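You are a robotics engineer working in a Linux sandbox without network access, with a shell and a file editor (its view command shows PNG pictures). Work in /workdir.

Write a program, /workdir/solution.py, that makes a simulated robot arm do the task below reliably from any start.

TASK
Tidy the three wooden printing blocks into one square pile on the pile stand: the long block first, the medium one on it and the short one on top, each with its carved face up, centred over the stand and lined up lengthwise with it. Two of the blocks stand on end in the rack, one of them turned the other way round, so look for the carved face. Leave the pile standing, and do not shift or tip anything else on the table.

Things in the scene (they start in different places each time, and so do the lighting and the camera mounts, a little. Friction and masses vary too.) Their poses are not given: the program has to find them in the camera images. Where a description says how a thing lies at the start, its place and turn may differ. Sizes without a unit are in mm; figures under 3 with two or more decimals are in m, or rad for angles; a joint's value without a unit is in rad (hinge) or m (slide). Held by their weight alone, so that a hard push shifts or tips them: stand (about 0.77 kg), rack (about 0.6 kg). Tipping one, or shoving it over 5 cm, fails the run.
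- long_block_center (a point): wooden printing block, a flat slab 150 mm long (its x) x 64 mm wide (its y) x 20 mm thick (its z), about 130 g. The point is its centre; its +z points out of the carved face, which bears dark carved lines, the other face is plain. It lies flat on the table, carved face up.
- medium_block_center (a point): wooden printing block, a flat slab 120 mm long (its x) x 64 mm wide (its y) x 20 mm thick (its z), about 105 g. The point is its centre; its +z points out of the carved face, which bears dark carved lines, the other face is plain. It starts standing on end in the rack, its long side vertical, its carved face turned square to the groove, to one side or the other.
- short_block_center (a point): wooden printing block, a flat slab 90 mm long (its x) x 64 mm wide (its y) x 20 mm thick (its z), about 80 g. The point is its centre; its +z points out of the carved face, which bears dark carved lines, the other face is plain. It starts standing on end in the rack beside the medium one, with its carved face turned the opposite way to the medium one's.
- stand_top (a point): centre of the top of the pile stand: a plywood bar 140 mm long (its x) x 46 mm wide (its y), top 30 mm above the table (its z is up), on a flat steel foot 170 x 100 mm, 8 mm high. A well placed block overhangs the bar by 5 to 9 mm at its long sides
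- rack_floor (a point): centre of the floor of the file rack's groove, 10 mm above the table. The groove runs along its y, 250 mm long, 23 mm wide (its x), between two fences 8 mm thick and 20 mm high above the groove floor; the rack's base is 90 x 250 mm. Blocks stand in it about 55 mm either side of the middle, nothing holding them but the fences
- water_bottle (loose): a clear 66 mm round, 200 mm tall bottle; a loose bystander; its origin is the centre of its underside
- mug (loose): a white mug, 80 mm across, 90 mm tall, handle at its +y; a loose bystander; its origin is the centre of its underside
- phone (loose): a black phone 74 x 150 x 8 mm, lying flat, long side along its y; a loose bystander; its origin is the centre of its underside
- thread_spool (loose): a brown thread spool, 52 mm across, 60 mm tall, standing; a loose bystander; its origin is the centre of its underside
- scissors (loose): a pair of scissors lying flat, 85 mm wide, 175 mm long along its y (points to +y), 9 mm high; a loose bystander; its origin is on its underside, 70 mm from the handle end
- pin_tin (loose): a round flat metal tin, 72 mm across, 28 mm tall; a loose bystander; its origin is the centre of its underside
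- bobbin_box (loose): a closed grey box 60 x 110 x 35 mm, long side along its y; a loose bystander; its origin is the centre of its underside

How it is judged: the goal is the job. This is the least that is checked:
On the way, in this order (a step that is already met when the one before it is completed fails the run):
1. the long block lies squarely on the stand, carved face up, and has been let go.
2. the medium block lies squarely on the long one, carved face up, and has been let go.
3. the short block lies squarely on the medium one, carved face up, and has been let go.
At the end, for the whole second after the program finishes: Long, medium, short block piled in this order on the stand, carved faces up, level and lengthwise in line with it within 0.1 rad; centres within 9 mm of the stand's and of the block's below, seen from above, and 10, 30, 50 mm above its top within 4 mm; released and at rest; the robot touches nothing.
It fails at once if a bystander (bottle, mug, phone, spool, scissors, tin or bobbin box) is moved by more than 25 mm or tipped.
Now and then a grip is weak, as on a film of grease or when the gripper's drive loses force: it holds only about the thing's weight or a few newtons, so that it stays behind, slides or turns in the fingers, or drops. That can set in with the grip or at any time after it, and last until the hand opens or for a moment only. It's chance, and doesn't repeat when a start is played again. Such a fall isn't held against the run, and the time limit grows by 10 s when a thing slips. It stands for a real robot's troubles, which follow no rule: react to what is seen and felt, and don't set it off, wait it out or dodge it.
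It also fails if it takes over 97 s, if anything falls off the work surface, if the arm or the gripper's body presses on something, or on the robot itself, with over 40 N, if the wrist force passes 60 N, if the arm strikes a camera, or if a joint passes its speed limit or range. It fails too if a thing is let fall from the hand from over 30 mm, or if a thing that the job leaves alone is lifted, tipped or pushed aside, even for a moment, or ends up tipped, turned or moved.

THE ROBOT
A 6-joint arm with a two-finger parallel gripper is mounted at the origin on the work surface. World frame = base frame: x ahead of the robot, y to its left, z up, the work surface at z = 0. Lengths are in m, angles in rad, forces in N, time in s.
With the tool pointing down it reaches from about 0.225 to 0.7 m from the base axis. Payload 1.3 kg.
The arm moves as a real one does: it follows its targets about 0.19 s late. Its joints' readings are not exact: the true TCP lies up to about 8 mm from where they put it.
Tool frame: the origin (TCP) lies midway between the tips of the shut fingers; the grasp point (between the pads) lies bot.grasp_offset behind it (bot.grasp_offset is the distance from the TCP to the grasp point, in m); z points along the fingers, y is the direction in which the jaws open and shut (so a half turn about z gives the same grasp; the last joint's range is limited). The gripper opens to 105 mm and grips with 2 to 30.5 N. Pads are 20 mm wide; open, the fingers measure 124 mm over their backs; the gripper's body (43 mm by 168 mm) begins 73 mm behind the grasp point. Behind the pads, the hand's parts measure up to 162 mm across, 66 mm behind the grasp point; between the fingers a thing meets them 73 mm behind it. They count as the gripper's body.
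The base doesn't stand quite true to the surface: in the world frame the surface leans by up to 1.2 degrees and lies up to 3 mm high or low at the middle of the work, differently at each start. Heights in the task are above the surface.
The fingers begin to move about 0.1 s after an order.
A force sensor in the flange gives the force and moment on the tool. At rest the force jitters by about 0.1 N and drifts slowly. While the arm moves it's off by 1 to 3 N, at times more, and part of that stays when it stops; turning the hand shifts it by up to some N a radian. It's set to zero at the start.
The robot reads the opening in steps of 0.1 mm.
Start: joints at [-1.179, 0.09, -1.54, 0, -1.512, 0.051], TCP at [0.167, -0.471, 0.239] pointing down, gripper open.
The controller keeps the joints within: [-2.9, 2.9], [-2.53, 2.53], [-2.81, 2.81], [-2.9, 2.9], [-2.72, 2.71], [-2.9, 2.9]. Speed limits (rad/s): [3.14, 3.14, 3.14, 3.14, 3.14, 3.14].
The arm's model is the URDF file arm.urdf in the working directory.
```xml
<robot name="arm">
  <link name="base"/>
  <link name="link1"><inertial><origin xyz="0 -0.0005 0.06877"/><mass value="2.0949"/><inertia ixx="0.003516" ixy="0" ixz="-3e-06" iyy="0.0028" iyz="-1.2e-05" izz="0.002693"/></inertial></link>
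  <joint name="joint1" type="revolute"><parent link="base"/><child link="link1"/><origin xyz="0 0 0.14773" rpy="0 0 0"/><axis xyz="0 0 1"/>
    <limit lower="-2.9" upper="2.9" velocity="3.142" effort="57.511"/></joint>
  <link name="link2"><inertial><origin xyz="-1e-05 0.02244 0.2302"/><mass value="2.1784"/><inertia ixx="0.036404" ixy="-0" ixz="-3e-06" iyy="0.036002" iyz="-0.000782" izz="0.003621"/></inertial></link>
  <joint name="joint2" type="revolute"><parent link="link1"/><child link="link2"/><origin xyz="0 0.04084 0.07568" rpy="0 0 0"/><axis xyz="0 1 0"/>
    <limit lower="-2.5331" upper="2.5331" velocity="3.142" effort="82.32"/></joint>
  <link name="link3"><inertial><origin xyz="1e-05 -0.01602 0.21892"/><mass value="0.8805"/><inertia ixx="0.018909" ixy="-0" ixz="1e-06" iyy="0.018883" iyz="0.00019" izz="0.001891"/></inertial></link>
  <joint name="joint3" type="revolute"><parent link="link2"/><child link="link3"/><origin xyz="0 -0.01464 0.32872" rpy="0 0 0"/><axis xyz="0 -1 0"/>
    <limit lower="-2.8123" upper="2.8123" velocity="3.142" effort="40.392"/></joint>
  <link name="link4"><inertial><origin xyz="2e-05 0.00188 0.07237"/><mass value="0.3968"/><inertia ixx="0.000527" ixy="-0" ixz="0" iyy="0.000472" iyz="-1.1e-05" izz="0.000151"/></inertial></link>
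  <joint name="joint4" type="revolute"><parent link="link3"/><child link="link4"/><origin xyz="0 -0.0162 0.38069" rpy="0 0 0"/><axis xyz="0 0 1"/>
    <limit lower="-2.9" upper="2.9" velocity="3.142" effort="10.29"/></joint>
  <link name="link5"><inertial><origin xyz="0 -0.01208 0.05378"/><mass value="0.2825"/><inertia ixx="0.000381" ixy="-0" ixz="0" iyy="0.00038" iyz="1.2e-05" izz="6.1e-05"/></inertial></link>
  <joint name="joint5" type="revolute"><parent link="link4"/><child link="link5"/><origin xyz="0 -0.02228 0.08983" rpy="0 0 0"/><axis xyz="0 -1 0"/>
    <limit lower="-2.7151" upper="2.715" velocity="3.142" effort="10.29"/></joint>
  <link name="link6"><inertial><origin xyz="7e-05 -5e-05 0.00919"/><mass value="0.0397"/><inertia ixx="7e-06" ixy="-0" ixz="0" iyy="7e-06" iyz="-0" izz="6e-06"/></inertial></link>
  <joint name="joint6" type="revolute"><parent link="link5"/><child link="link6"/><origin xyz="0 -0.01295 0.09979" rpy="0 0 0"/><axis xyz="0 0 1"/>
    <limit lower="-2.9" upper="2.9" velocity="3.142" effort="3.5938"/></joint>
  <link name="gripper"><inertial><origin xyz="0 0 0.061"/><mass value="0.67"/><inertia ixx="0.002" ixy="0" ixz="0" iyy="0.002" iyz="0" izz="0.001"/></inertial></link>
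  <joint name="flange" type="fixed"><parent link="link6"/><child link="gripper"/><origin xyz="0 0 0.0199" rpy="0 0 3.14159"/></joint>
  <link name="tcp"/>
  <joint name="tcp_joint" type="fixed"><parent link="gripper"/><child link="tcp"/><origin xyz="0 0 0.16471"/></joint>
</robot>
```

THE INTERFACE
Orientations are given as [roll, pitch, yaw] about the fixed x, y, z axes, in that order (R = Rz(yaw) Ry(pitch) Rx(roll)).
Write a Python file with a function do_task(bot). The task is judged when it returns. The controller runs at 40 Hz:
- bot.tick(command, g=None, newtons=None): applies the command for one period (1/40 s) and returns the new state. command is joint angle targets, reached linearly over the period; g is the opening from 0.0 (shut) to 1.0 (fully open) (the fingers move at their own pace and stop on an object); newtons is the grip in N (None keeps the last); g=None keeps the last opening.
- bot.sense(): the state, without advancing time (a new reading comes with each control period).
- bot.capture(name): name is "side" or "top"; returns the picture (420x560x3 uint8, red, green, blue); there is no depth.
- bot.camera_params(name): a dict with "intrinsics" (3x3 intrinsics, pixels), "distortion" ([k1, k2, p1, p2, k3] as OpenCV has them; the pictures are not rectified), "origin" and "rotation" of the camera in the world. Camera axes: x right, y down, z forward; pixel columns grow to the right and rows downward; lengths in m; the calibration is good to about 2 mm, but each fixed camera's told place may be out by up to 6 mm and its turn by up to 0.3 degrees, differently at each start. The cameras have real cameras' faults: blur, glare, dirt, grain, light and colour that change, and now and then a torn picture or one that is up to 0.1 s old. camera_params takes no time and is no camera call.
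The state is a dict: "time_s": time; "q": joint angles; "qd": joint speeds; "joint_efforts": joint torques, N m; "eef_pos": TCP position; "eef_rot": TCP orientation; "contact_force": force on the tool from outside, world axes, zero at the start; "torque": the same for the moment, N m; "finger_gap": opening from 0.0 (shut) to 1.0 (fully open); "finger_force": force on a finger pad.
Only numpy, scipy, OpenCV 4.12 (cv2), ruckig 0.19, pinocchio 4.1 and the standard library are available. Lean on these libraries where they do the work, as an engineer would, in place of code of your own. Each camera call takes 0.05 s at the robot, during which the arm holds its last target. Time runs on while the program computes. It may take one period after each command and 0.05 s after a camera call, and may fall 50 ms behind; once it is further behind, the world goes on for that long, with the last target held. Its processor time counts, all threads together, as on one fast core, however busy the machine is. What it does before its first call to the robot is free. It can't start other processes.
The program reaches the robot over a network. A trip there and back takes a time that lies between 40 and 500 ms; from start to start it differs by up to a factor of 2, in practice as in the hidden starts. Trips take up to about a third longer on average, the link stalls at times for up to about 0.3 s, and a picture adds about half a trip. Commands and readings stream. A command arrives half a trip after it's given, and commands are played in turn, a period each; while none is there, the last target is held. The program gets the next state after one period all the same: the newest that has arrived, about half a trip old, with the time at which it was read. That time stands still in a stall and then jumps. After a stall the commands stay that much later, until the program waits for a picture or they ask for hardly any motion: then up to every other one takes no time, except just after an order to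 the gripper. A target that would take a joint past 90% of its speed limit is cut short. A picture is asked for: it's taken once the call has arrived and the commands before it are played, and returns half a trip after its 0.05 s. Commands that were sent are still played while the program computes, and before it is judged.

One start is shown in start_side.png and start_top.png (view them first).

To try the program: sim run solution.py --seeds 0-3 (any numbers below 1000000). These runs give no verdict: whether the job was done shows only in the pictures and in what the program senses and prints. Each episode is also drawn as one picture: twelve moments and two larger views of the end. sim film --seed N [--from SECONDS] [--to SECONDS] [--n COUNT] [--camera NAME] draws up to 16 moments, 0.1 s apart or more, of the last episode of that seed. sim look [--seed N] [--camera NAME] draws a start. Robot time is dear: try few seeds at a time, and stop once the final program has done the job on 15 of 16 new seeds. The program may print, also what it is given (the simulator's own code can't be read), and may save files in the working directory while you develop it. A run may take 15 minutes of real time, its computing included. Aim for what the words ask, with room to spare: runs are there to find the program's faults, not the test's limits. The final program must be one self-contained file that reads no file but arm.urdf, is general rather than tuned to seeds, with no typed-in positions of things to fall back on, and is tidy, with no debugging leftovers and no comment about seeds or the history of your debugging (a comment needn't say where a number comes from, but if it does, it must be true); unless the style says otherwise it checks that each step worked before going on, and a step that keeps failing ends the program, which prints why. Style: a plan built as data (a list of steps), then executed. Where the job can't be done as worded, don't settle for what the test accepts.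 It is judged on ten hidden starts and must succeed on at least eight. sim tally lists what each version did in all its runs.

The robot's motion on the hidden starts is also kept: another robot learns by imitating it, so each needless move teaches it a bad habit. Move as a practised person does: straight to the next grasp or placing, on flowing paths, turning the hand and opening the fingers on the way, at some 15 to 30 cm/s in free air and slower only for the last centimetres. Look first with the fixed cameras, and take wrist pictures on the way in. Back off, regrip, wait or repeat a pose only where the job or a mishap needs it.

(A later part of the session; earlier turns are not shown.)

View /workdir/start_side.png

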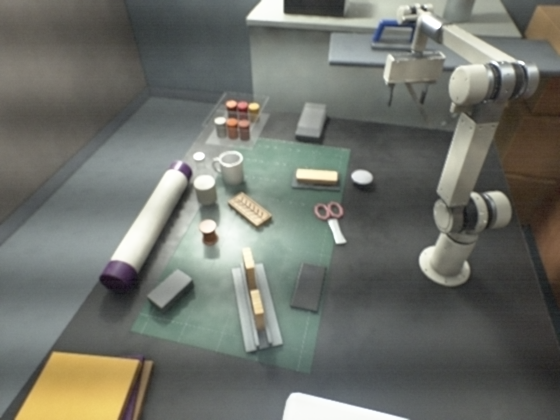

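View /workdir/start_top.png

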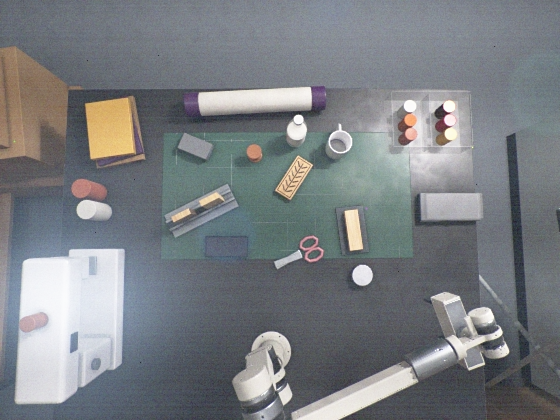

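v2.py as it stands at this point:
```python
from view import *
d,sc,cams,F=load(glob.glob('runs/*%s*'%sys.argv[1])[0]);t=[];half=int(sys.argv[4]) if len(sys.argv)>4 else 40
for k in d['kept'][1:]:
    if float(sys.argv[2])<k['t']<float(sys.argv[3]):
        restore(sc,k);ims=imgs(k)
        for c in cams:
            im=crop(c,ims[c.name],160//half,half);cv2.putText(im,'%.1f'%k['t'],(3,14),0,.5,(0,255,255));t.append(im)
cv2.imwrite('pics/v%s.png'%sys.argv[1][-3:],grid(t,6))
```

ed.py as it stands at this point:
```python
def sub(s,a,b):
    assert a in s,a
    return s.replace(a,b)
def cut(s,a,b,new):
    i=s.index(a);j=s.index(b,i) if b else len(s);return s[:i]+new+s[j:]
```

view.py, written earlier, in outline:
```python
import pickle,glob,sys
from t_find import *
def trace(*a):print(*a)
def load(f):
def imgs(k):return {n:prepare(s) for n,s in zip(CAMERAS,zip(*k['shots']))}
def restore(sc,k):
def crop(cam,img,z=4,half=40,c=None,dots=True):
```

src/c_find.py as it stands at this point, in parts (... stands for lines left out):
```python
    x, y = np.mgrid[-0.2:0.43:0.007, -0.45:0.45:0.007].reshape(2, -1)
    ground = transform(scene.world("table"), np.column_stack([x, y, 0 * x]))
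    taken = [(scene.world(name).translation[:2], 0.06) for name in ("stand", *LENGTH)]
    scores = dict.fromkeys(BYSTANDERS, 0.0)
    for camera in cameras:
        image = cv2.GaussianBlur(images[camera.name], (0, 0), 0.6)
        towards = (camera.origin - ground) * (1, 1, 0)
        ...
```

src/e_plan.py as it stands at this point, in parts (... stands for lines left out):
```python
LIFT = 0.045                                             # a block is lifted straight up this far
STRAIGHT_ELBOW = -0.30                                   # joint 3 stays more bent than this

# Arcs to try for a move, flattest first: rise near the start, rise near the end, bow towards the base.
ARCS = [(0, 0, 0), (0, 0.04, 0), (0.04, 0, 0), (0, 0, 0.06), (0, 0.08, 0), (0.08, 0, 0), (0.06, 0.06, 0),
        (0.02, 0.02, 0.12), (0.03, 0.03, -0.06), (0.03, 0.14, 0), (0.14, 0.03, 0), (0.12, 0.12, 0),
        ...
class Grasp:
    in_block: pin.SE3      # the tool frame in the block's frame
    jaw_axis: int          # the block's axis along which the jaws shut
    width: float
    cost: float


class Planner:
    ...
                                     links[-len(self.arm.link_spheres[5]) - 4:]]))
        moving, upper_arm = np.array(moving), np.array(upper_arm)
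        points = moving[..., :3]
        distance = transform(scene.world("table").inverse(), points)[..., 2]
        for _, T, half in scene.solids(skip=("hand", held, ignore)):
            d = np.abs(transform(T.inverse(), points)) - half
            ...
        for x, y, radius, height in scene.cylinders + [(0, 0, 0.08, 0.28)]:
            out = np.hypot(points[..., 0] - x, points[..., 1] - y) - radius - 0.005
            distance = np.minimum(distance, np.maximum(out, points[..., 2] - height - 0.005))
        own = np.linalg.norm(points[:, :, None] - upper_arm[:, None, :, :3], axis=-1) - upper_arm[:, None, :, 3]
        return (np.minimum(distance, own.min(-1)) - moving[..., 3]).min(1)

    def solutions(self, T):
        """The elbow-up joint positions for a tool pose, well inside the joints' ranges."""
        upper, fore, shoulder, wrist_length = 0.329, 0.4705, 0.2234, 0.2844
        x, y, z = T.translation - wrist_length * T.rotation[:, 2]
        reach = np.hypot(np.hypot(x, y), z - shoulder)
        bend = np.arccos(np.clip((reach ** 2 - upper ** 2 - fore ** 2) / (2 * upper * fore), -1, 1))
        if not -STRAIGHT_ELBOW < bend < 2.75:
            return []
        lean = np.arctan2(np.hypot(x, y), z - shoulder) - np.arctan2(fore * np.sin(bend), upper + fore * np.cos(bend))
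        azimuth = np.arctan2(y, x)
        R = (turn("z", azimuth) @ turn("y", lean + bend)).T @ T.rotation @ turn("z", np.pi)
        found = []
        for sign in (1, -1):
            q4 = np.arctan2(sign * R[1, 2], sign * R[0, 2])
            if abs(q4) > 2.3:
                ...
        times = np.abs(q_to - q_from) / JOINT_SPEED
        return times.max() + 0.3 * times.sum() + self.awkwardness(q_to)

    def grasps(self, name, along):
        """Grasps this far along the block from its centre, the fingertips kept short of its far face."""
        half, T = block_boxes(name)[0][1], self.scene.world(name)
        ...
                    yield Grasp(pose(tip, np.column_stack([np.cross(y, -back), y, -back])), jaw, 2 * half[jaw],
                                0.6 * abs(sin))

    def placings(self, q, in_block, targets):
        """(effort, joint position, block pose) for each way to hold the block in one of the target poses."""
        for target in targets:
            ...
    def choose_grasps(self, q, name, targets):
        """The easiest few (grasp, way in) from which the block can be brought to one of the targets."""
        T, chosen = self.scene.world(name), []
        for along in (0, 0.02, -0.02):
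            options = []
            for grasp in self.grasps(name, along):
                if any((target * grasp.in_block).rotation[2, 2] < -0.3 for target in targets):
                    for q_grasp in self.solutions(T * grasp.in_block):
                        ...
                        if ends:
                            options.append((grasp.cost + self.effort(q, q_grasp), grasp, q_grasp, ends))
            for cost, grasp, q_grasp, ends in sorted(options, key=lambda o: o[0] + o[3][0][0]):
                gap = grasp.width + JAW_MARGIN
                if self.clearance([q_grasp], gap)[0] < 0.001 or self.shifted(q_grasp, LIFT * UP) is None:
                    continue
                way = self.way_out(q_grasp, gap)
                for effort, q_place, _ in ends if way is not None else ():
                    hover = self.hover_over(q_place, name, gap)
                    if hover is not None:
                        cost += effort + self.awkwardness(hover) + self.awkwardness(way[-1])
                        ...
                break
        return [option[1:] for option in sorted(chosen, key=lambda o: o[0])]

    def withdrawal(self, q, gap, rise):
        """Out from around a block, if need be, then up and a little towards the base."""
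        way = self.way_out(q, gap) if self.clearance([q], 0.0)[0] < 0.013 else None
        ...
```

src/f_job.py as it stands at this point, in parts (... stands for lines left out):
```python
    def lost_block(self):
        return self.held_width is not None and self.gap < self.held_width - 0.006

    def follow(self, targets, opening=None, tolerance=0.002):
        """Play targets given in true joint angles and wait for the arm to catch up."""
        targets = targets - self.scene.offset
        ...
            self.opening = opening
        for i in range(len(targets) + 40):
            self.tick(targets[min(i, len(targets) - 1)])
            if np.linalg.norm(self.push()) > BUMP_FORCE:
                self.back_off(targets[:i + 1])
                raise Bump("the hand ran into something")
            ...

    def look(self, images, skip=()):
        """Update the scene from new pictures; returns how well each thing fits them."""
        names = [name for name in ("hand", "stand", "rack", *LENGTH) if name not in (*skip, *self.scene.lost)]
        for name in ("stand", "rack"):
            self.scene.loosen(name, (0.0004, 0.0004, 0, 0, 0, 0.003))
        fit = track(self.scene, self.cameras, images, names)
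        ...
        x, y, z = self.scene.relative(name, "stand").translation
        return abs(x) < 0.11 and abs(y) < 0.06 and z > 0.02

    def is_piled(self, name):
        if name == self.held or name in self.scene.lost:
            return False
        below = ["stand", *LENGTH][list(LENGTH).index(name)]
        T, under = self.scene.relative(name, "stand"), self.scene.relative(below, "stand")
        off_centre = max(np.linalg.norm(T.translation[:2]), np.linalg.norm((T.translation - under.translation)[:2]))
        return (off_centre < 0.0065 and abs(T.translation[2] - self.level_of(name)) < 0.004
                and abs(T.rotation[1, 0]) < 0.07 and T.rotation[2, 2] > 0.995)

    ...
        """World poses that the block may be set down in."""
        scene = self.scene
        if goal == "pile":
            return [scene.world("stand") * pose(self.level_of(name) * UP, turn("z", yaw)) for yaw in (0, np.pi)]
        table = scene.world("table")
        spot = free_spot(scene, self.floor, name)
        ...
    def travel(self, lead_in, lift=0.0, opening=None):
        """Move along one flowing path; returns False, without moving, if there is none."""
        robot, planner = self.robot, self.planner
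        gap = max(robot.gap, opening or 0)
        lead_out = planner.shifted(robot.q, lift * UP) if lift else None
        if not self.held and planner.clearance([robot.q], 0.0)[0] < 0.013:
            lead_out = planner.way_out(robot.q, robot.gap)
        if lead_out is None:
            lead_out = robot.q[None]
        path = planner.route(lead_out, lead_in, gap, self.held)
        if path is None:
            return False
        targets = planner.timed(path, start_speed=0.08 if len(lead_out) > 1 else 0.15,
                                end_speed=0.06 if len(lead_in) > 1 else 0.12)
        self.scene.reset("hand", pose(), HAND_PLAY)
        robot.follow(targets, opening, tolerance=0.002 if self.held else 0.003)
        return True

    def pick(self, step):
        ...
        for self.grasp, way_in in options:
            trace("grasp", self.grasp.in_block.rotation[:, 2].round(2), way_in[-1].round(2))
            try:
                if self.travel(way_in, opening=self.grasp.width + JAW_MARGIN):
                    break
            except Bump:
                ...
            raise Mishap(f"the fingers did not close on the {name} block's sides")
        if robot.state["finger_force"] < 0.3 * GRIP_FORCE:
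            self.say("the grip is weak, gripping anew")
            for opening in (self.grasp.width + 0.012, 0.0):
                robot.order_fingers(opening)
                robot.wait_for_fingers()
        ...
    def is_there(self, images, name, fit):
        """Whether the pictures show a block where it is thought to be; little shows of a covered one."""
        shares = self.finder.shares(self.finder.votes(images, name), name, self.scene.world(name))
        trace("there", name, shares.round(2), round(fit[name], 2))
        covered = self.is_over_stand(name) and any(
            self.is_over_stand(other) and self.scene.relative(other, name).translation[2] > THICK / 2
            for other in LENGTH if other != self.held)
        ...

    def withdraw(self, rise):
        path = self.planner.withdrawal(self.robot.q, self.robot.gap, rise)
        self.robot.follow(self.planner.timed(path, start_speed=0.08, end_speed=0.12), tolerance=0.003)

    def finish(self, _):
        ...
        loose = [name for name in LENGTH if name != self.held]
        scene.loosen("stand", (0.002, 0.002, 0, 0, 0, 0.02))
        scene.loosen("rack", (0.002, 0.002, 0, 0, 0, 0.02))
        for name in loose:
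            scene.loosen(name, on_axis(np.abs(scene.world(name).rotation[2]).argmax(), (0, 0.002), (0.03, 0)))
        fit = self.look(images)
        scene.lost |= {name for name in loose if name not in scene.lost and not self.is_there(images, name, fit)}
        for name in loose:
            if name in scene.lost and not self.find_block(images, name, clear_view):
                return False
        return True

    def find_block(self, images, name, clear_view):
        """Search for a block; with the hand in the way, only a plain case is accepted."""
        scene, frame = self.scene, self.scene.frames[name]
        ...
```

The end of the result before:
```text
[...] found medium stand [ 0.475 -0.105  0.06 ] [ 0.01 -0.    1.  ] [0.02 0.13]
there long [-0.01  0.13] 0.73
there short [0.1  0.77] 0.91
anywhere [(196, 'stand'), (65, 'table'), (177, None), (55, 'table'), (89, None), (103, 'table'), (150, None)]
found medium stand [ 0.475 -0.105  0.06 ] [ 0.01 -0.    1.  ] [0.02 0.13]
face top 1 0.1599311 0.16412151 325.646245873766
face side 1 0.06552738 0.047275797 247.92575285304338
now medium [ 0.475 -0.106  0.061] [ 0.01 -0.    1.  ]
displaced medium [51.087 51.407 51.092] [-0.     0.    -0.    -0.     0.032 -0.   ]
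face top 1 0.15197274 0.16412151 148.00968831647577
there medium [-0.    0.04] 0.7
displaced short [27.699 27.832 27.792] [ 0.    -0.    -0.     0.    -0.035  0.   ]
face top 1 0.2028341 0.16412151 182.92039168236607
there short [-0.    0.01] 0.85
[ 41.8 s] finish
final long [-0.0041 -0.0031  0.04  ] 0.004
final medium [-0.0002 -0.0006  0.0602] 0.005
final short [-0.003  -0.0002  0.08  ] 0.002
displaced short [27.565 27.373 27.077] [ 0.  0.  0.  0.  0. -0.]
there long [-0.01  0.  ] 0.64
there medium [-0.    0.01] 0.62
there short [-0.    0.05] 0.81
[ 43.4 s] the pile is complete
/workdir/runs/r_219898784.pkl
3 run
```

```bash
cd /workdir; export OMP_NUM_THREADS=1; python3 v2.py 219870604 14 15 53;  python3 v2.py 219898784 13 36; grep -A75 "^seed 13" last.log | grep -E "grasp|moved|landed|put|s\] "
```

View /workdir/pics/v604.png

View /workdir/pics/v784.png

```text
seed 13: ran (44.93 s, 2.91 s of it while the program computed)
    [  0.8 s] pick the long block (pile)
           grasp [-0. -0. -1.] [-0.46  0.53 -1.52  0.   -1.09  0.05]
    [  4.2 s] place the long block (pile)
           moved [ 0.0003  0.      0.002   0.     -0.0004  0.0001]
           landed True 1.3 [-0.0009 -0.      0.0013 -0.      0.0026  0.0002]
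           put [-0.0015  0.      0.04  ] -0.001
    [  8.3 s] pick the medium block (pile)
           grasp [-0.94 -0.   -0.34] [ 0.42  0.69 -1.21  0.   -1.6  -0.02]
    [ 11.3 s] place the medium block (pile)
    [ 14.2 s] the block has left the fingers
    [ 14.2 s] recover
    [ 17.9 s] pick the medium block (pile)
           grasp [-0.26 -0.   -0.97] [-0.16  0.03 -2.03 -0.   -0.83  0.01]
    [ 20.2 s] place the medium block (pile)
           moved [ 0.0007  0.      0.0007 -0.0001 -0.003  -0.    ]
           landed True 0.1 [-0.001  -0.      0.0001  0.      0.0025  0.    ]
           put [0.0003 0.0009 0.06  ] 0.006
    [ 25.1 s] the medium block does not lie as it should
    [ 25.1 s] recover
    [ 27.5 s] pick the medium block (pile)
           grasp [-0.26 -0.   -0.97] [-0.17  0.   -2.05  0.   -0.84 -0.  ]
    [ 29.8 s] place the medium block (pile)
```

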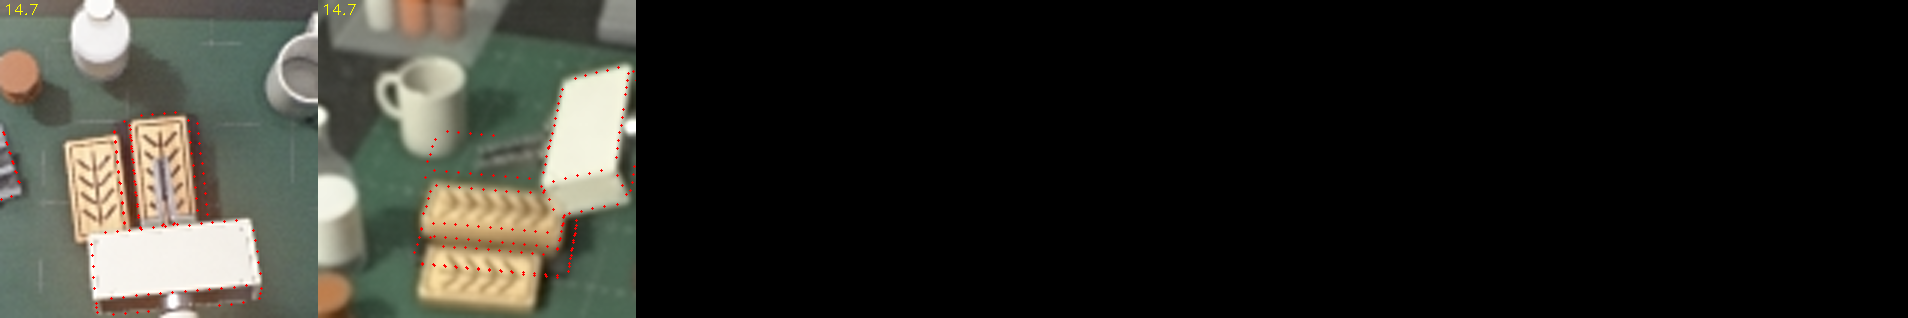

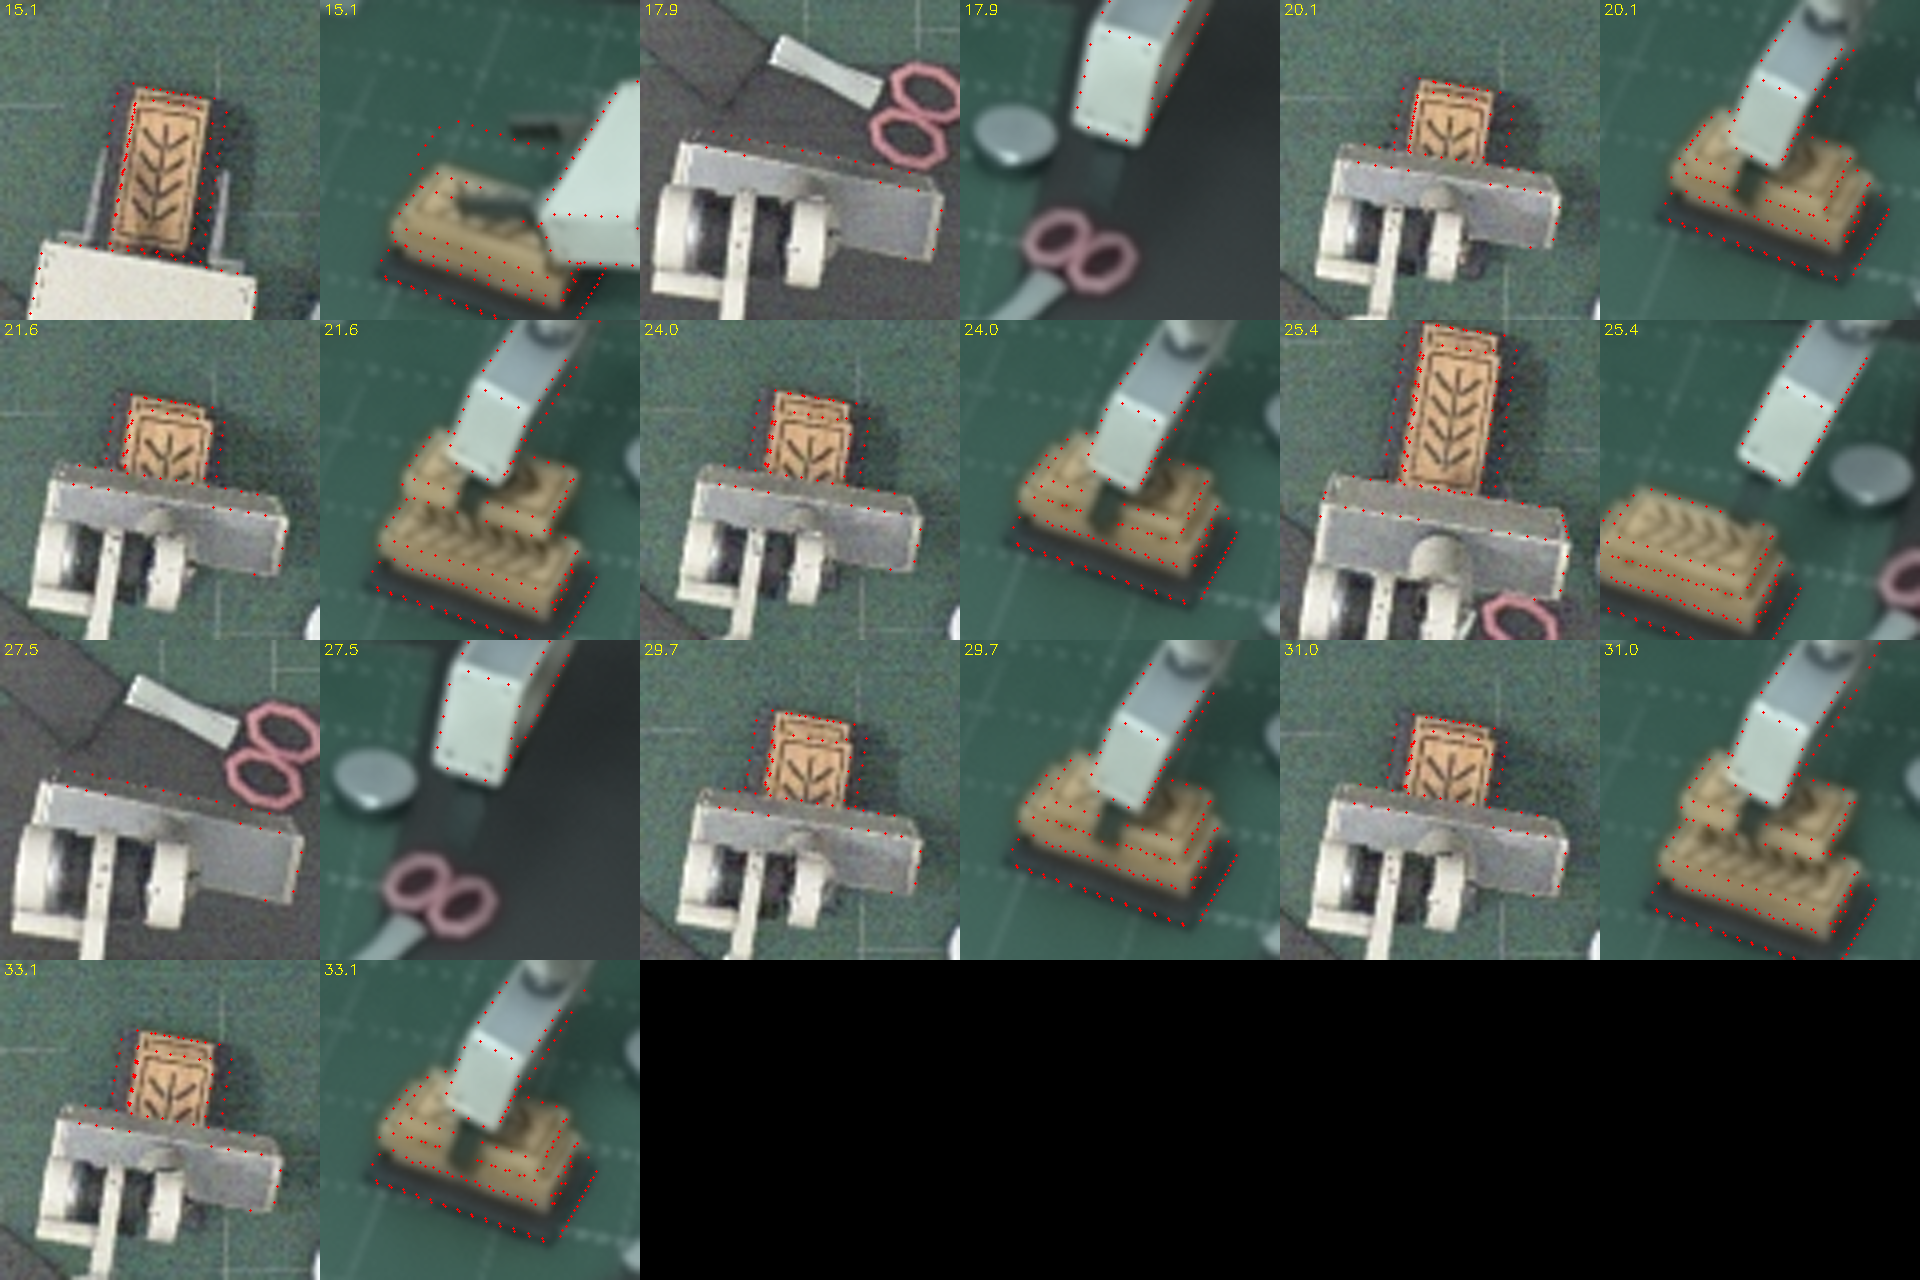

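```bash
cd /workdir; export OMP_NUM_THREADS=1; python3 - <<'E'
from ed import *
s=open('src/c_find.py').read()
s=sub(s,'''    scores = dict.fromkeys(BYSTANDERS, 0.0)
''','''    scores = dict.fromkeys(BYSTANDERS, -2.0 * (np.linalg.norm(ground, axis=1) > 0.84))   # prefer what the arm could hit
''')
open('src/c_find.py','w').write(s)

s=open('src/e_plan.py').read()
s=sub(s,"    width: float\n    cost: float","    width: float\n    opening: float\n    cost: float")
s=cut(s,"        distance = transform(scene.world(\"table\")","    def solutions",'''        own = np.linalg.norm(points[:, :, None] - upper_arm[:, None, :, :3], axis=-1) - upper_arm[:, None, :, 3]
        return (np.minimum(self.distance(points, (held, ignore)), own.min(-1)) - moving[..., 3]).min(1)

    def distance(self, points, skip=()):
        """Distance of points to the table, the things on it and the robot's base."""
        scene = self.scene
        distance = transform(scene.world("table").inverse(), points)[..., 2]
        for _, T, half in scene.solids(skip=("hand", *skip)):
            d = np.abs(transform(T.inverse(), points)) - half
            distance = np.minimum(distance, np.linalg.norm(np.maximum(d, 0), axis=-1) + np.minimum(d.max(-1), 0))
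        for x, y, radius, height in scene.cylinders + [(0, 0, 0.08, 0.28)]:
            out = np.hypot(points[..., 0] - x, points[..., 1] - y) - radius - 0.005
            distance = np.minimum(distance, np.maximum(out, points[..., 2] - height - 0.005))
        return distance

''')
s=cut(s,"    def grasps(","    def placings",'''    def grasps(self, name, along, margin, shallow):
        """The grasps of one style that leave room for the fingers, their tips short of the far face."""
        half, T = block_boxes(name)[0][1], self.scene.world(name)
        axes, found = np.eye(3), []
        for jaw, degrees in itertools.product((1, 2), (0, 15, -15, *range(30, 71, 5), *range(-30, -71, -5))):
            other = 3 - jaw
            sin, cos = np.sin(np.radians(degrees)), np.cos(np.radians(degrees))
            depth = max(-half[other] + 0.0035 + 0.0015 * cos ** 4 + PAD_HALF_WIDTH * abs(sin), -self.grasp_offset * cos)
            for face, flip in itertools.product((1, -1), repeat=2):
                back, y = sin * axes[0] + face * cos * axes[other], flip * axes[jaw]
                if abs(T.rotation[2, jaw]) < 0.7 and (T.rotation @ back)[2] > 0.3:
                    tip = (along - self.grasp_offset * sin) * axes[0] + face * (depth + shallow) * axes[other]
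                    found.append(Grasp(pose(tip, np.column_stack([np.cross(y, -back), y, -back])), jaw,
                                       2 * half[jaw], 2 * half[jaw] + margin, 0.6 * abs(sin)))
        fingers = {gap: np.vstack([box_points(*b, 0.012) for b in finger_boxes(gap)]) for gap in {g.opening for g in found}}
        room = self.distance(np.array([transform(T * g.in_block, fingers[g.opening]) for g in found])).min(1)
        return [grasp for grasp, r in zip(found, room) if r > 0.002]

''')
s=sub(s,"        for along in (0, 0.02, -0.02):\n","        for style in GRASP_STYLES:\n").replace("self.grasps(name, along)","self.grasps(name, *style)")
s=sub(s,"""                gap = grasp.width + JAW_MARGIN
                if self.clearance([q_grasp], gap)[0] < 0.001 or self.shifted(q_grasp, LIFT * UP) is None:
                    continue
                way = self.way_out(q_grasp, gap)
""","""                if self.clearance([q_grasp], grasp.opening)[0] < 0.001 or self.shifted(q_grasp, LIFT * UP) is None:
                    continue
                way = self.way_out(q_grasp, grasp.opening)
""").replace("hover = self.hover_over(q_place, name, gap)","hover = self.hover_over(q_place, name, grasp.width + JAW_MARGIN)")
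s=sub(s,"# Arcs to try","""# Grasps to try, best first: distance from the centre, jaw margin, and how much shallower than usual.
GRASP_STYLES = [(along, margin, shallow) for along in (0, 0.02, -0.02, 0.04, -0.04)
                for margin, shallow in ((JAW_MARGIN, 0), (0.01, 0), (JAW_MARGIN, 0.006), (0.008, 0.006))]
# Arcs to try""")
open('src/e_plan.py','w').write(s)

s=open('src/f_job.py').read()
s=cut(s,"    def follow(","            if np.linalg.norm(self.push()) > BUMP",'''    def follow(self, targets, tolerance, opening=None, open_at=0):
        """Play targets given in true joint angles and wait for the arm to catch up."""
        targets = targets - self.scene.offset
        for i in range(len(targets) + 40):
            if opening is not None and i == open_at:
                self.opening = opening
            self.tick(targets[min(i, len(targets) - 1)])
''')
s=sub(s,"        gap = max(robot.gap, opening or 0)\n","")
s=sub(s,"planner.route(lead_out, lead_in, gap, self.held)","planner.route(lead_out, lead_in, opening or robot.gap, self.held)")
s=sub(s,"        robot.follow(targets, opening, tolerance=0.002 if self.held else 0.003)\n","""        out = np.abs(targets - lead_out[-1]).sum(1).argmin()
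        robot.follow(targets, 0.002 if self.held else 0.003, opening, open_at=min(out + 4, len(targets) // 2))
""").replace("end_speed=0.12), tolerance=0.003)","end_speed=0.12), 0.003)")
s=sub(s,"self.travel(way_in, opening=self.grasp.width + JAW_MARGIN)","self.travel(way_in, opening=self.grasp.opening)")
s=sub(s,"for opening in (self.grasp.width + 0.012, 0.0)","for opening in (self.grasp.width + 0.008, 0.0)")
s=sub(s,'''        names = [name for name in ("hand", "stand", "rack", *LENGTH) if name not in (*skip, *self.scene.lost)]
''','''        names = ["hand", "stand", "rack"] + [name for name in LENGTH if name not in (*skip, *self.scene.lost)
                                             and not self.is_covered(name)]
''')
s=cut(s,"        covered = self.is_over_stand","    def withdraw",'''        return shares.min() > -0.12 and (fit.get(name, GOOD_FIT) >= GOOD_FIT or shares.min() > 0.3)

''').replace("round(fit[name], 2))","round(fit.get(name,-1), 2))")
s=sub(s,"    def is_piled",'''    def is_covered(self, name):
        """Whether another block lies on this one in the pile, so that their edges run together."""
        return name != self.held and self.is_over_stand(name) and any(
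            self.is_over_stand(other) and self.scene.relative(other, name).translation[2] > THICK / 2
            for other in LENGTH if other != self.held and other not in self.scene.lost)

    @staticmethod
    def below(name):
        return ["stand", *LENGTH][list(LENGTH).index(name)]

    def is_piled''')
s=sub(s,'''        below = ["stand", *LENGTH][list(LENGTH).index(name)]
        T, under = self.scene.relative(name, "stand"), self.scene.relative(below, "stand")''','''        T, under = self.scene.relative(name, "stand"), self.scene.relative(self.below(name), "stand")''')
s=s.replace("off_centre < 0.0065","off_centre < 0.007")
s=sub(s,'''            return [scene.world("stand") * pose(self.level_of(name) * UP, turn("z", yaw)) for yaw in (0, np.pi)]''','''            x, y, _ = scene.relative(self.below(name), "stand").translation / 2
            return [scene.world("stand") * pose((x, y, self.level_of(name)), turn("z", yaw)) for yaw in (0, np.pi)]''')
s=cut(s,"        for name in loose:\n            scene.loosen","    def find_block(self",'''        fit = self.look(images, skip=[name for name in loose if scene.lost and self.is_over_stand(name)])
        scene.lost |= {name for name in loose if name not in scene.lost and not self.is_there(images, name, fit)}
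        for name in loose:
            if name in scene.lost and not self.find_block(images, name, clear_view):
                return False
        # A falling block may have nudged the others.
        for name in loose:
            scene.loosen(name, on_axis(np.abs(scene.world(name).rotation[2]).argmax(), (0, 0.002), (0.02, 0)))
        self.look(images)
        return True

''')
open('src/f_job.py','w').write(s)
E
cat > t_rec.py <<'E'
from view import *
exec(open('src/e_plan.py').read())
d,sc,cams,F=load(glob.glob('runs/*219870604*')[0]);find_bystanders(sc,cams,imgs(d['kept'][0]));k=d['kept'][-1];restore(sc,k);sc.reparent('medium','table');sc.lost={'medium'}
s,T,_=F.anywhere(imgs(k),'medium',[]);sc.lost=set();sc.frames['medium'].local=sc.world('table').actInv(T);sc.reset('medium',sc.frames['medium'].local,(.002,.002,0,0,0,.04));track(sc,cams,imgs(k),['medium'])
print(sc.relative('medium','stand'),sc.relative('long','stand').translation*1e3);P=Planner(sc,.0115);t=time.time()
r=P.choose_grasps(sc.q,'medium',[sc.world('stand')*pose((0,0,.06),turn('z',y)) for y in(0,np.pi)]);print(time.time()-t,[(g.in_block.translation*1e3,g.opening,g.in_block.rotation[2,2]) for g,w in r])
print(P.route(sc.q[None],r[0][1],r[0][0].opening) is not None)
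E
python3 t_rec.py; python3 t_plan.py | cut -c1-8,82- | grep -v ' w' | paste - - - - | cut -c1-230
```

```text
anywhere [(1073, 'table'), (1059, None), (491, 'table'), (712, None), (736, 'table'), (1056, None)]
  R =
   -0.999867    0.0162952  0.000430243
  -0.0162954    -0.999867 -0.000438733
 0.000423037 -0.000445686            1
  p = 0.00584177  0.0783028   0.010029
 [ 0.94  0.15 39.93]
0.09900712966918945 []
0	   l 0 [] [0.43 0.41 0.24 2.1 ] [0.21 0.17 0.08 1.35] [4.15 4.24] [0.05 0.01 0.01]	   m 70 5] [0.46 0.29 0.17 2.27] [0.35 0.3  0.13 2.  ] [1.87 3.54] [0.08 0.01 0.01]	   s 65 2] [0.49 0.39 0.13 2.4 ] [0.44 0.4  0.13 2.18] [2.54 
1	   l 0 [] [0.42 0.4  0.24 2.05] [0.26 0.21 0.09 1.53] [4.13 2.54] [0.05 0.01 0.01]	   m 70 5] [0.39 0.23 0.16 2.05] [0.28 0.24 0.12 1.9 ] [1.87 3.56] [0.07 0.01 0.01]	   s 65 8] [0.44 0.34 0.12 2.23] [0.39 0.35 0.14 2.02] [2.36 
2	   l 0 [] [0.48 0.46 0.24 2.27] [0.38 0.34 0.08 1.98] [4.18 3.89] [0.04 0.01 0.01]	   m 70 6] [0.45 0.3  0.17 2.23] [0.43 0.3  0.2  2.18] [1.87 3.19] [0.08 0.01 0.08]	   s 30 1] [0.34 0.19 0.15 1.83] [0.25 0.2  0.14 1.98] [2.29 
3	   l 0 [] [0.44 0.43 0.24 2.15] [0.31 0.27 0.09 1.73] [4.18 2.56] [0.04 0.01 0.01]	   m 70 1] [0.42 0.25 0.17 2.12] [0.3  0.25 0.13 2.1 ] [1.87 3.51] [0.06 0.01 0.01]	   s 60 4] [0.46 0.36 0.12 2.27] [0.41 0.37 0.13 2.08] [2.26 
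4	   l 0 [] [0.41 0.39 0.24 2.02] [0.56 0.31 0.24 2.55] [4.12 1.8 ] [0.04 0.01 0.1 ]	   m 70 8] [0.56 0.39 0.16 2.7 ] [0.51 0.4  0.2  2.4 ] [1.86 1.98] [0.04 0.05 0.08]	   s 65 5] [0.4  0.28 0.13 2.08] [0.34 0.3  0.13 1.9 ] [2.54 
5	   l 0 [] [0.63 0.6  0.24 2.8 ] [0.36 0.31 0.08 1.88] [4.19 4.9 ] [0.05 0.01 0.01]	   m 70 1] [0.67 0.52 0.17 3.03] [0.57 0.52 0.13 2.62] [1.87 2.66] [0.06 0.02 0.01]	   s 55 3] [0.7  0.61 0.12 3.12] [0.66 0.61 0.13 2.98] [2.58 
6	   l 0 [] [0.62 0.6  0.24 2.8 ] [0.31 0.27 0.08 1.73] [4.19 4.  ] [0.04 0.01 0.01]	   m 70 3] [0.59 0.44 0.17 2.73] [0.49 0.44 0.13 2.4 ] [1.87 2.92] [0.06 0.02 0.01]	   s 60 5] [0.64 0.54 0.12 2.93] [0.59 0.55 0.13 2.73] [2.24 
7	   l 0 [] [0.42 0.4  0.24 2.05] [0.35 0.3  0.09 1.85] [4.13 4.11] [0.04 0.01 0.01]	   m 70 7] [0.44 0.27 0.16 2.23] [0.33 0.28 0.13 2.05] [1.87 3.53] [0.06 0.01 0.01]	   s 55 3] [0.46 0.37 0.12 2.27] [0.42 0.37 0.13 2.1 ] [2.48 
8	   l 0 [] [0.47 0.45 0.24 2.25] [0.28 0.24 0.09 1.6 ] [4.14 4.82] [0.04 0.01 0.01]	   m 70 1] [0.37 0.2  0.16 1.95] [0.26 0.21 0.13 1.88] [1.85 3.53] [0.06 0.01 0.01]	   s 35 7] [0.42 0.31 0.13 2.15] [0.37 0.32 0.13 2.05] [0.77 
9	   l 0 [] [0.6  0.58 0.24 2.73] [0.32 0.28 0.09 1.78] [4.13 4.89] [0.05 0.01 0.01]	   m 50 6] [0.66 0.55 0.13 3.  ] [0.66 0.56 0.2  2.9 ] [2.22 2.09] [0.05 0.01 0.08]	   s 65 2] [0.56 0.45 0.13 2.62] [0.5  0.45 0.13 2.38] [2.51 
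10	   l 0 [] [0.55 0.52 0.24 2.53] [0.34 0.29 0.08 1.83] [4.15 4.87] [0.04 0.01 0.01]	   m 70 3] [0.75 0.62 0.15 3.33] [0.7  0.62 0.14 3.1 ] [1.87 1.84] [0.07 0.01 0.06]	   s 70 6] [0.62 0.51 0.13 2.85] [0.56 0.52 0.13 2.6 ] [2.32
11	   l 0 [] [0.38 0.36 0.24 1.9 ] [0.34 0.3  0.09 1.83] [4.15 2.44] [0.05 0.01 0.01]	   m 70 1] [0.5  0.34 0.16 2.4 ] [0.44 0.34 0.14 2.38] [1.87 3.1 ] [0.06 0.01 0.06]	   s 30 4] [0.31 0.24 0.11 1.75] [0.29 0.25 0.13 2.15] [2.33
12	   l 0 [] [0.63 0.61 0.24 2.83] [0.29 0.23 0.09 1.62] [4.14 3.03] [0.05 0.01 0.03]	   m 70 1] [0.62 0.47 0.16 2.88] [0.52 0.47 0.14 2.45] [1.87 1.76] [0.04 0.01 0.02]	   s 60 7] [0.65 0.56 0.12 2.95] [0.61 0.57 0.14 2.78] [2.34
13	   l 0 [] [0.44 0.42 0.24 2.12] [0.33 0.29 0.08 1.78] [4.19 4.88] [0.04 0.01 0.01]	   m 70 5] [0.5  0.35 0.16 2.43] [0.45 0.35 0.14 2.43] [1.87 2.53] [0.06 0.01 0.06]	   s 60 2] [0.34 0.24 0.12 1.88] [0.3  0.26 0.13 1.7 ] [2.33
14	   l 0 [] [0.48 0.46 0.24 2.27] [0.24 0.2  0.08 1.45] [4.15 3.59] [0.04 0.01 0.01]	   m 70  ] [0.47 0.31 0.16 2.33] [0.36 0.31 0.13 2.  ] [1.87 1.7 ] [0.08 0.01 0.01]	   s 30 2] [0.5  0.41 0.13 2.43] [0.46 0.41 0.13 2.27] [1.27
15	   l 0 [] [0.62 0.59 0.24 2.78] [0.3  0.25 0.09 1.7 ] [4.15 2.26] [0.04 0.01 0.03]	   m 70  ] [0.65 0.5  0.16 2.98] [0.55 0.5  0.12 2.58] [1.87 3.44] [0.07 0.01 0.01]	   s 60  ] [0.69 0.6  0.12 3.1 ] [0.65 0.6  0.14 2.93] [2.19
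16	   l 0 [] [0.4  0.39 0.24 2.  ] [0.31 0.26 0.09 1.7 ] [4.15 4.85] [0.04 0.01 0.01]	   m 70 1] [0.39 0.25 0.15 2.02] [0.31 0.26 0.13 1.9 ] [1.87 3.58] [0.07 0.01 0.01]	   s 35 9] [0.48 0.37 0.13 2.35] [0.44 0.37 0.15 2.15] [0.28
17	   l 0 [] [0.6  0.57 0.24 2.7 ] [0.29 0.25 0.08 1.65] [4.19 4.83] [0.05 0.01 0.01]	   m 70 7] [0.75 0.6  0.17 3.33] [0.81 0.61 0.28 3.68] [1.87 0.61] [0.08 0.02 0.12]	   s 60 3] [0.62 0.51 0.15 2.83] [0.56 0.51 0.13 2.6 ] [0.98
18	   l 0 [] [0.67 0.65 0.24 2.98] [0.35 0.29 0.08 1.88] [4.19 3.69] [0.05 0.01 0.03]	   m 70 6] [0.71 0.56 0.17 3.18] [0.65 0.57 0.14 2.93] [1.87 2.31] [0.07 0.01 0.06]	   s 35 5] [0.55 0.47 0.13 2.58] [0.52 0.47 0.13 2.48] [2.76
19	   l 0 [] [0.59 0.56 0.24 2.68] [0.31 0.27 0.09 1.73] [4.13 0.89] [0.04 0.01 0.01]	   m 55 8] [0.68 0.5  0.2  3.  ] [0.55 0.5  0.13 2.58] [2.2  3.21] [0.06 0.06 0.01]	   s 65 1] [0.7  0.6  0.13 3.15] [0.65 0.6  0.14 2.93] [2.51
20	   l 0 [] [0.61 0.59 0.24 2.75] [0.25 0.21 0.09 1.5 ] [4.15 2.4 ] [0.04 0.01 0.01]	   m 70 3] [0.7  0.55 0.16 3.15] [0.63 0.55 0.14 2.88] [1.87 2.39] [0.07 0.01 0.06]	   s 60 1] [0.54 0.45 0.12 2.58] [0.5  0.46 0.13 2.4 ] [2.32
21	   l 0 [] [0.45 0.43 0.24 2.18] [0.38 0.34 0.08 1.98] [4.15 4.9 ] [0.04 0.01 0.01]	   m 70 8] [0.4  0.22 0.16 2.12] [0.27 0.23 0.12 2.1 ] [1.86 2.55] [0.04 0.01 0.01]	   s 30 2] [0.39 0.32 0.11 2.02] [0.37 0.33 0.13 2.  ] [2.88
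22	   l 0 [] [0.57 0.55 0.24 2.6 ] [0.28 0.24 0.09 1.6 ] [4.13 3.79] [0.05 0.01 0.01]	   m 60 2] [0.67 0.52 0.16 3.  ] [0.57 0.53 0.13 2.65] [2.13 3.41] [0.07 0.03 0.01]	   s 55 4] [0.72 0.63 0.12 3.23] [0.68 0.63 0.14 3.03] [2.49
23	   l 0 [] [0.46 0.44 0.24 2.23] [0.29 0.23 0.09 1.62] [4.13 2.32] [0.07 0.01 0.04]	   m 70 8] [0.42 0.22 0.18 2.12] [0.28 0.23 0.12 2.08] [1.87 2.22] [0.06 0.04 0.01]	   s 65 5] [0.42 0.32 0.13 2.15] [0.37 0.33 0.13 2.  ] [2.54
24	   l 0 [] [0.6  0.57 0.24 2.7 ] [0.3  0.24 0.08 1.7 ] [4.18 1.77] [0.05 0.01 0.03]	   m 70 3] [0.66 0.5  0.17 3.  ] [0.56 0.5  0.15 2.6 ] [1.87 1.63] [0.06 0.01 0.02]	   s 60 1] [0.67 0.58 0.12 3.03] [0.64 0.59 0.13 2.88] [2.37
25	   l 0 [] [0.46 0.45 0.24 2.23] [0.31 0.26 0.09 1.7 ] [4.13 3.18] [0.04 0.01 0.01]	   m 70 7] [0.53 0.37 0.16 2.53] [0.49 0.37 0.2  2.33] [1.87 3.23] [0.07 0.01 0.08]	   s 30 8] [0.34 0.26 0.11 1.85] [0.32 0.28 0.13 2.02] [2.75
26	   l 0 [] [0.36 0.34 0.24 1.83] [0.31 0.27 0.09 1.73] [4.1 3.1] [0.06 0.01 0.01]	   m 70 6] [0.45 0.29 0.16 2.25] [0.35 0.3  0.12 2.02] [1.87 3.56] [0.07 0.01 0.01]	   s 30 2] [0.5  0.41 0.13 2.43] [0.46 0.41 0.13 2.25] [2.22 3
27	   l 0 [] [0.63 0.6  0.24 2.8 ] [0.31 0.27 0.08 1.73] [4.2  4.83] [0.05 0.01 0.01]	   m 70 7] [0.62 0.46 0.17 2.85] [0.51 0.46 0.13 2.45] [1.87 3.45] [0.07 0.01 0.01]	   s 60 5] [0.65 0.55 0.15 2.95] [0.6  0.55 0.13 2.75] [2.03
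28	   l 0 [] [0.45 0.43 0.24 2.18] [0.34 0.3  0.09 1.85] [4.18 3.56] [0.04 0.01 0.01]	   m 70 3] [0.41 0.21 0.18 2.08] [0.27 0.22 0.13 2.  ] [1.87 3.5 ] [0.07 0.03 0.01]	   s 60 2] [0.41 0.31 0.12 2.1 ] [0.36 0.32 0.13 1.9 ] [2.29
29	   l 0 [] [0.59 0.57 0.24 2.68] [0.28 0.24 0.09 1.62] [4.17 4.86] [0.05 0.01 0.01]	   m 70 5] [0.67 0.51 0.16 3.03] [0.56 0.51 0.12 2.62] [1.87 3.49] [0.06 0.01 0.01]	   s 60 4] [0.7  0.6  0.15 3.12] [0.65 0.6  0.13 2.93] [2.39
30	   l 0 [] [0.46 0.44 0.24 2.2 ] [0.28 0.24 0.09 1.62] [4.1  2.83] [0.04 0.01 0.01]	   m 70 5] [0.53 0.37 0.16 2.53] [0.49 0.37 0.2  2.33] [1.87 2.02] [0.07 0.01 0.08]	   s 30 8] [0.37 0.28 0.13 1.93] [0.33 0.29 0.13 1.8 ] [1.89
31	   l 0 [] [0.61 0.58 0.24 2.73] [0.27 0.23 0.09 1.58] [4.16 2.47] [0.04 0.01 0.01]	   m 70 5] [0.77 0.62 0.17 3.4 ] [0.7  0.63 0.14 3.12] [1.87 2.39] [0.05 0.01 0.06]	   s 60 5] [0.61 0.52 0.12 2.83] [0.57 0.53 0.14 2.65] [2.33
32	   l 0 [] [0.62 0.59 0.24 2.78] [0.35 0.31 0.09 1.88] [4.15 4.9 ] [0.05 0.01 0.01]	   m 70 3] [0.74 0.59 0.17 3.3 ] [0.79 0.6  0.2  3.65] [1.87 0.32] [0.06 0.01 0.12]	   s 30 8] [0.57 0.5  0.11 2.8 ] [0.55 0.5  0.13 2.58] [2.09
33	   l 0 [] [0.57 0.55 0.24 2.6 ] [0.24 0.2  0.09 1.45] [4.14 4.66] [0.04 0.01 0.01]	   m 70 2] [0.61 0.47 0.16 2.83] [0.52 0.47 0.12 2.45] [1.87 3.53] [0.06 0.01 0.01]	   s 55 3] [0.69 0.57 0.14 3.1 ] [0.63 0.58 0.13 2.85] [2.62
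34	   l 0 [] [0.42 0.41 0.24 2.08] [0.32 0.28 0.08 1.78] [4.17 2.61] [0.04 0.01 0.01]		
Traceback (most recent call last):
  File "/workdir/t_rec.py", line 7, in <module>
    print(P.route(sc.q[None],r[0][1],r[0][0].opening) is not None)
                             ~^^^
IndexError: list index out of range
Traceback (most recent call last):
  File "/workdir/t_plan.py", line 13, in <module>
    t=time.time();g,w=P.choose_grasps(q,n,tg)[0];t1=time.time()-t
                      ~~~~~~~~~~~~~~~~~~~~~~~^^^
IndexError: list index out of range
```

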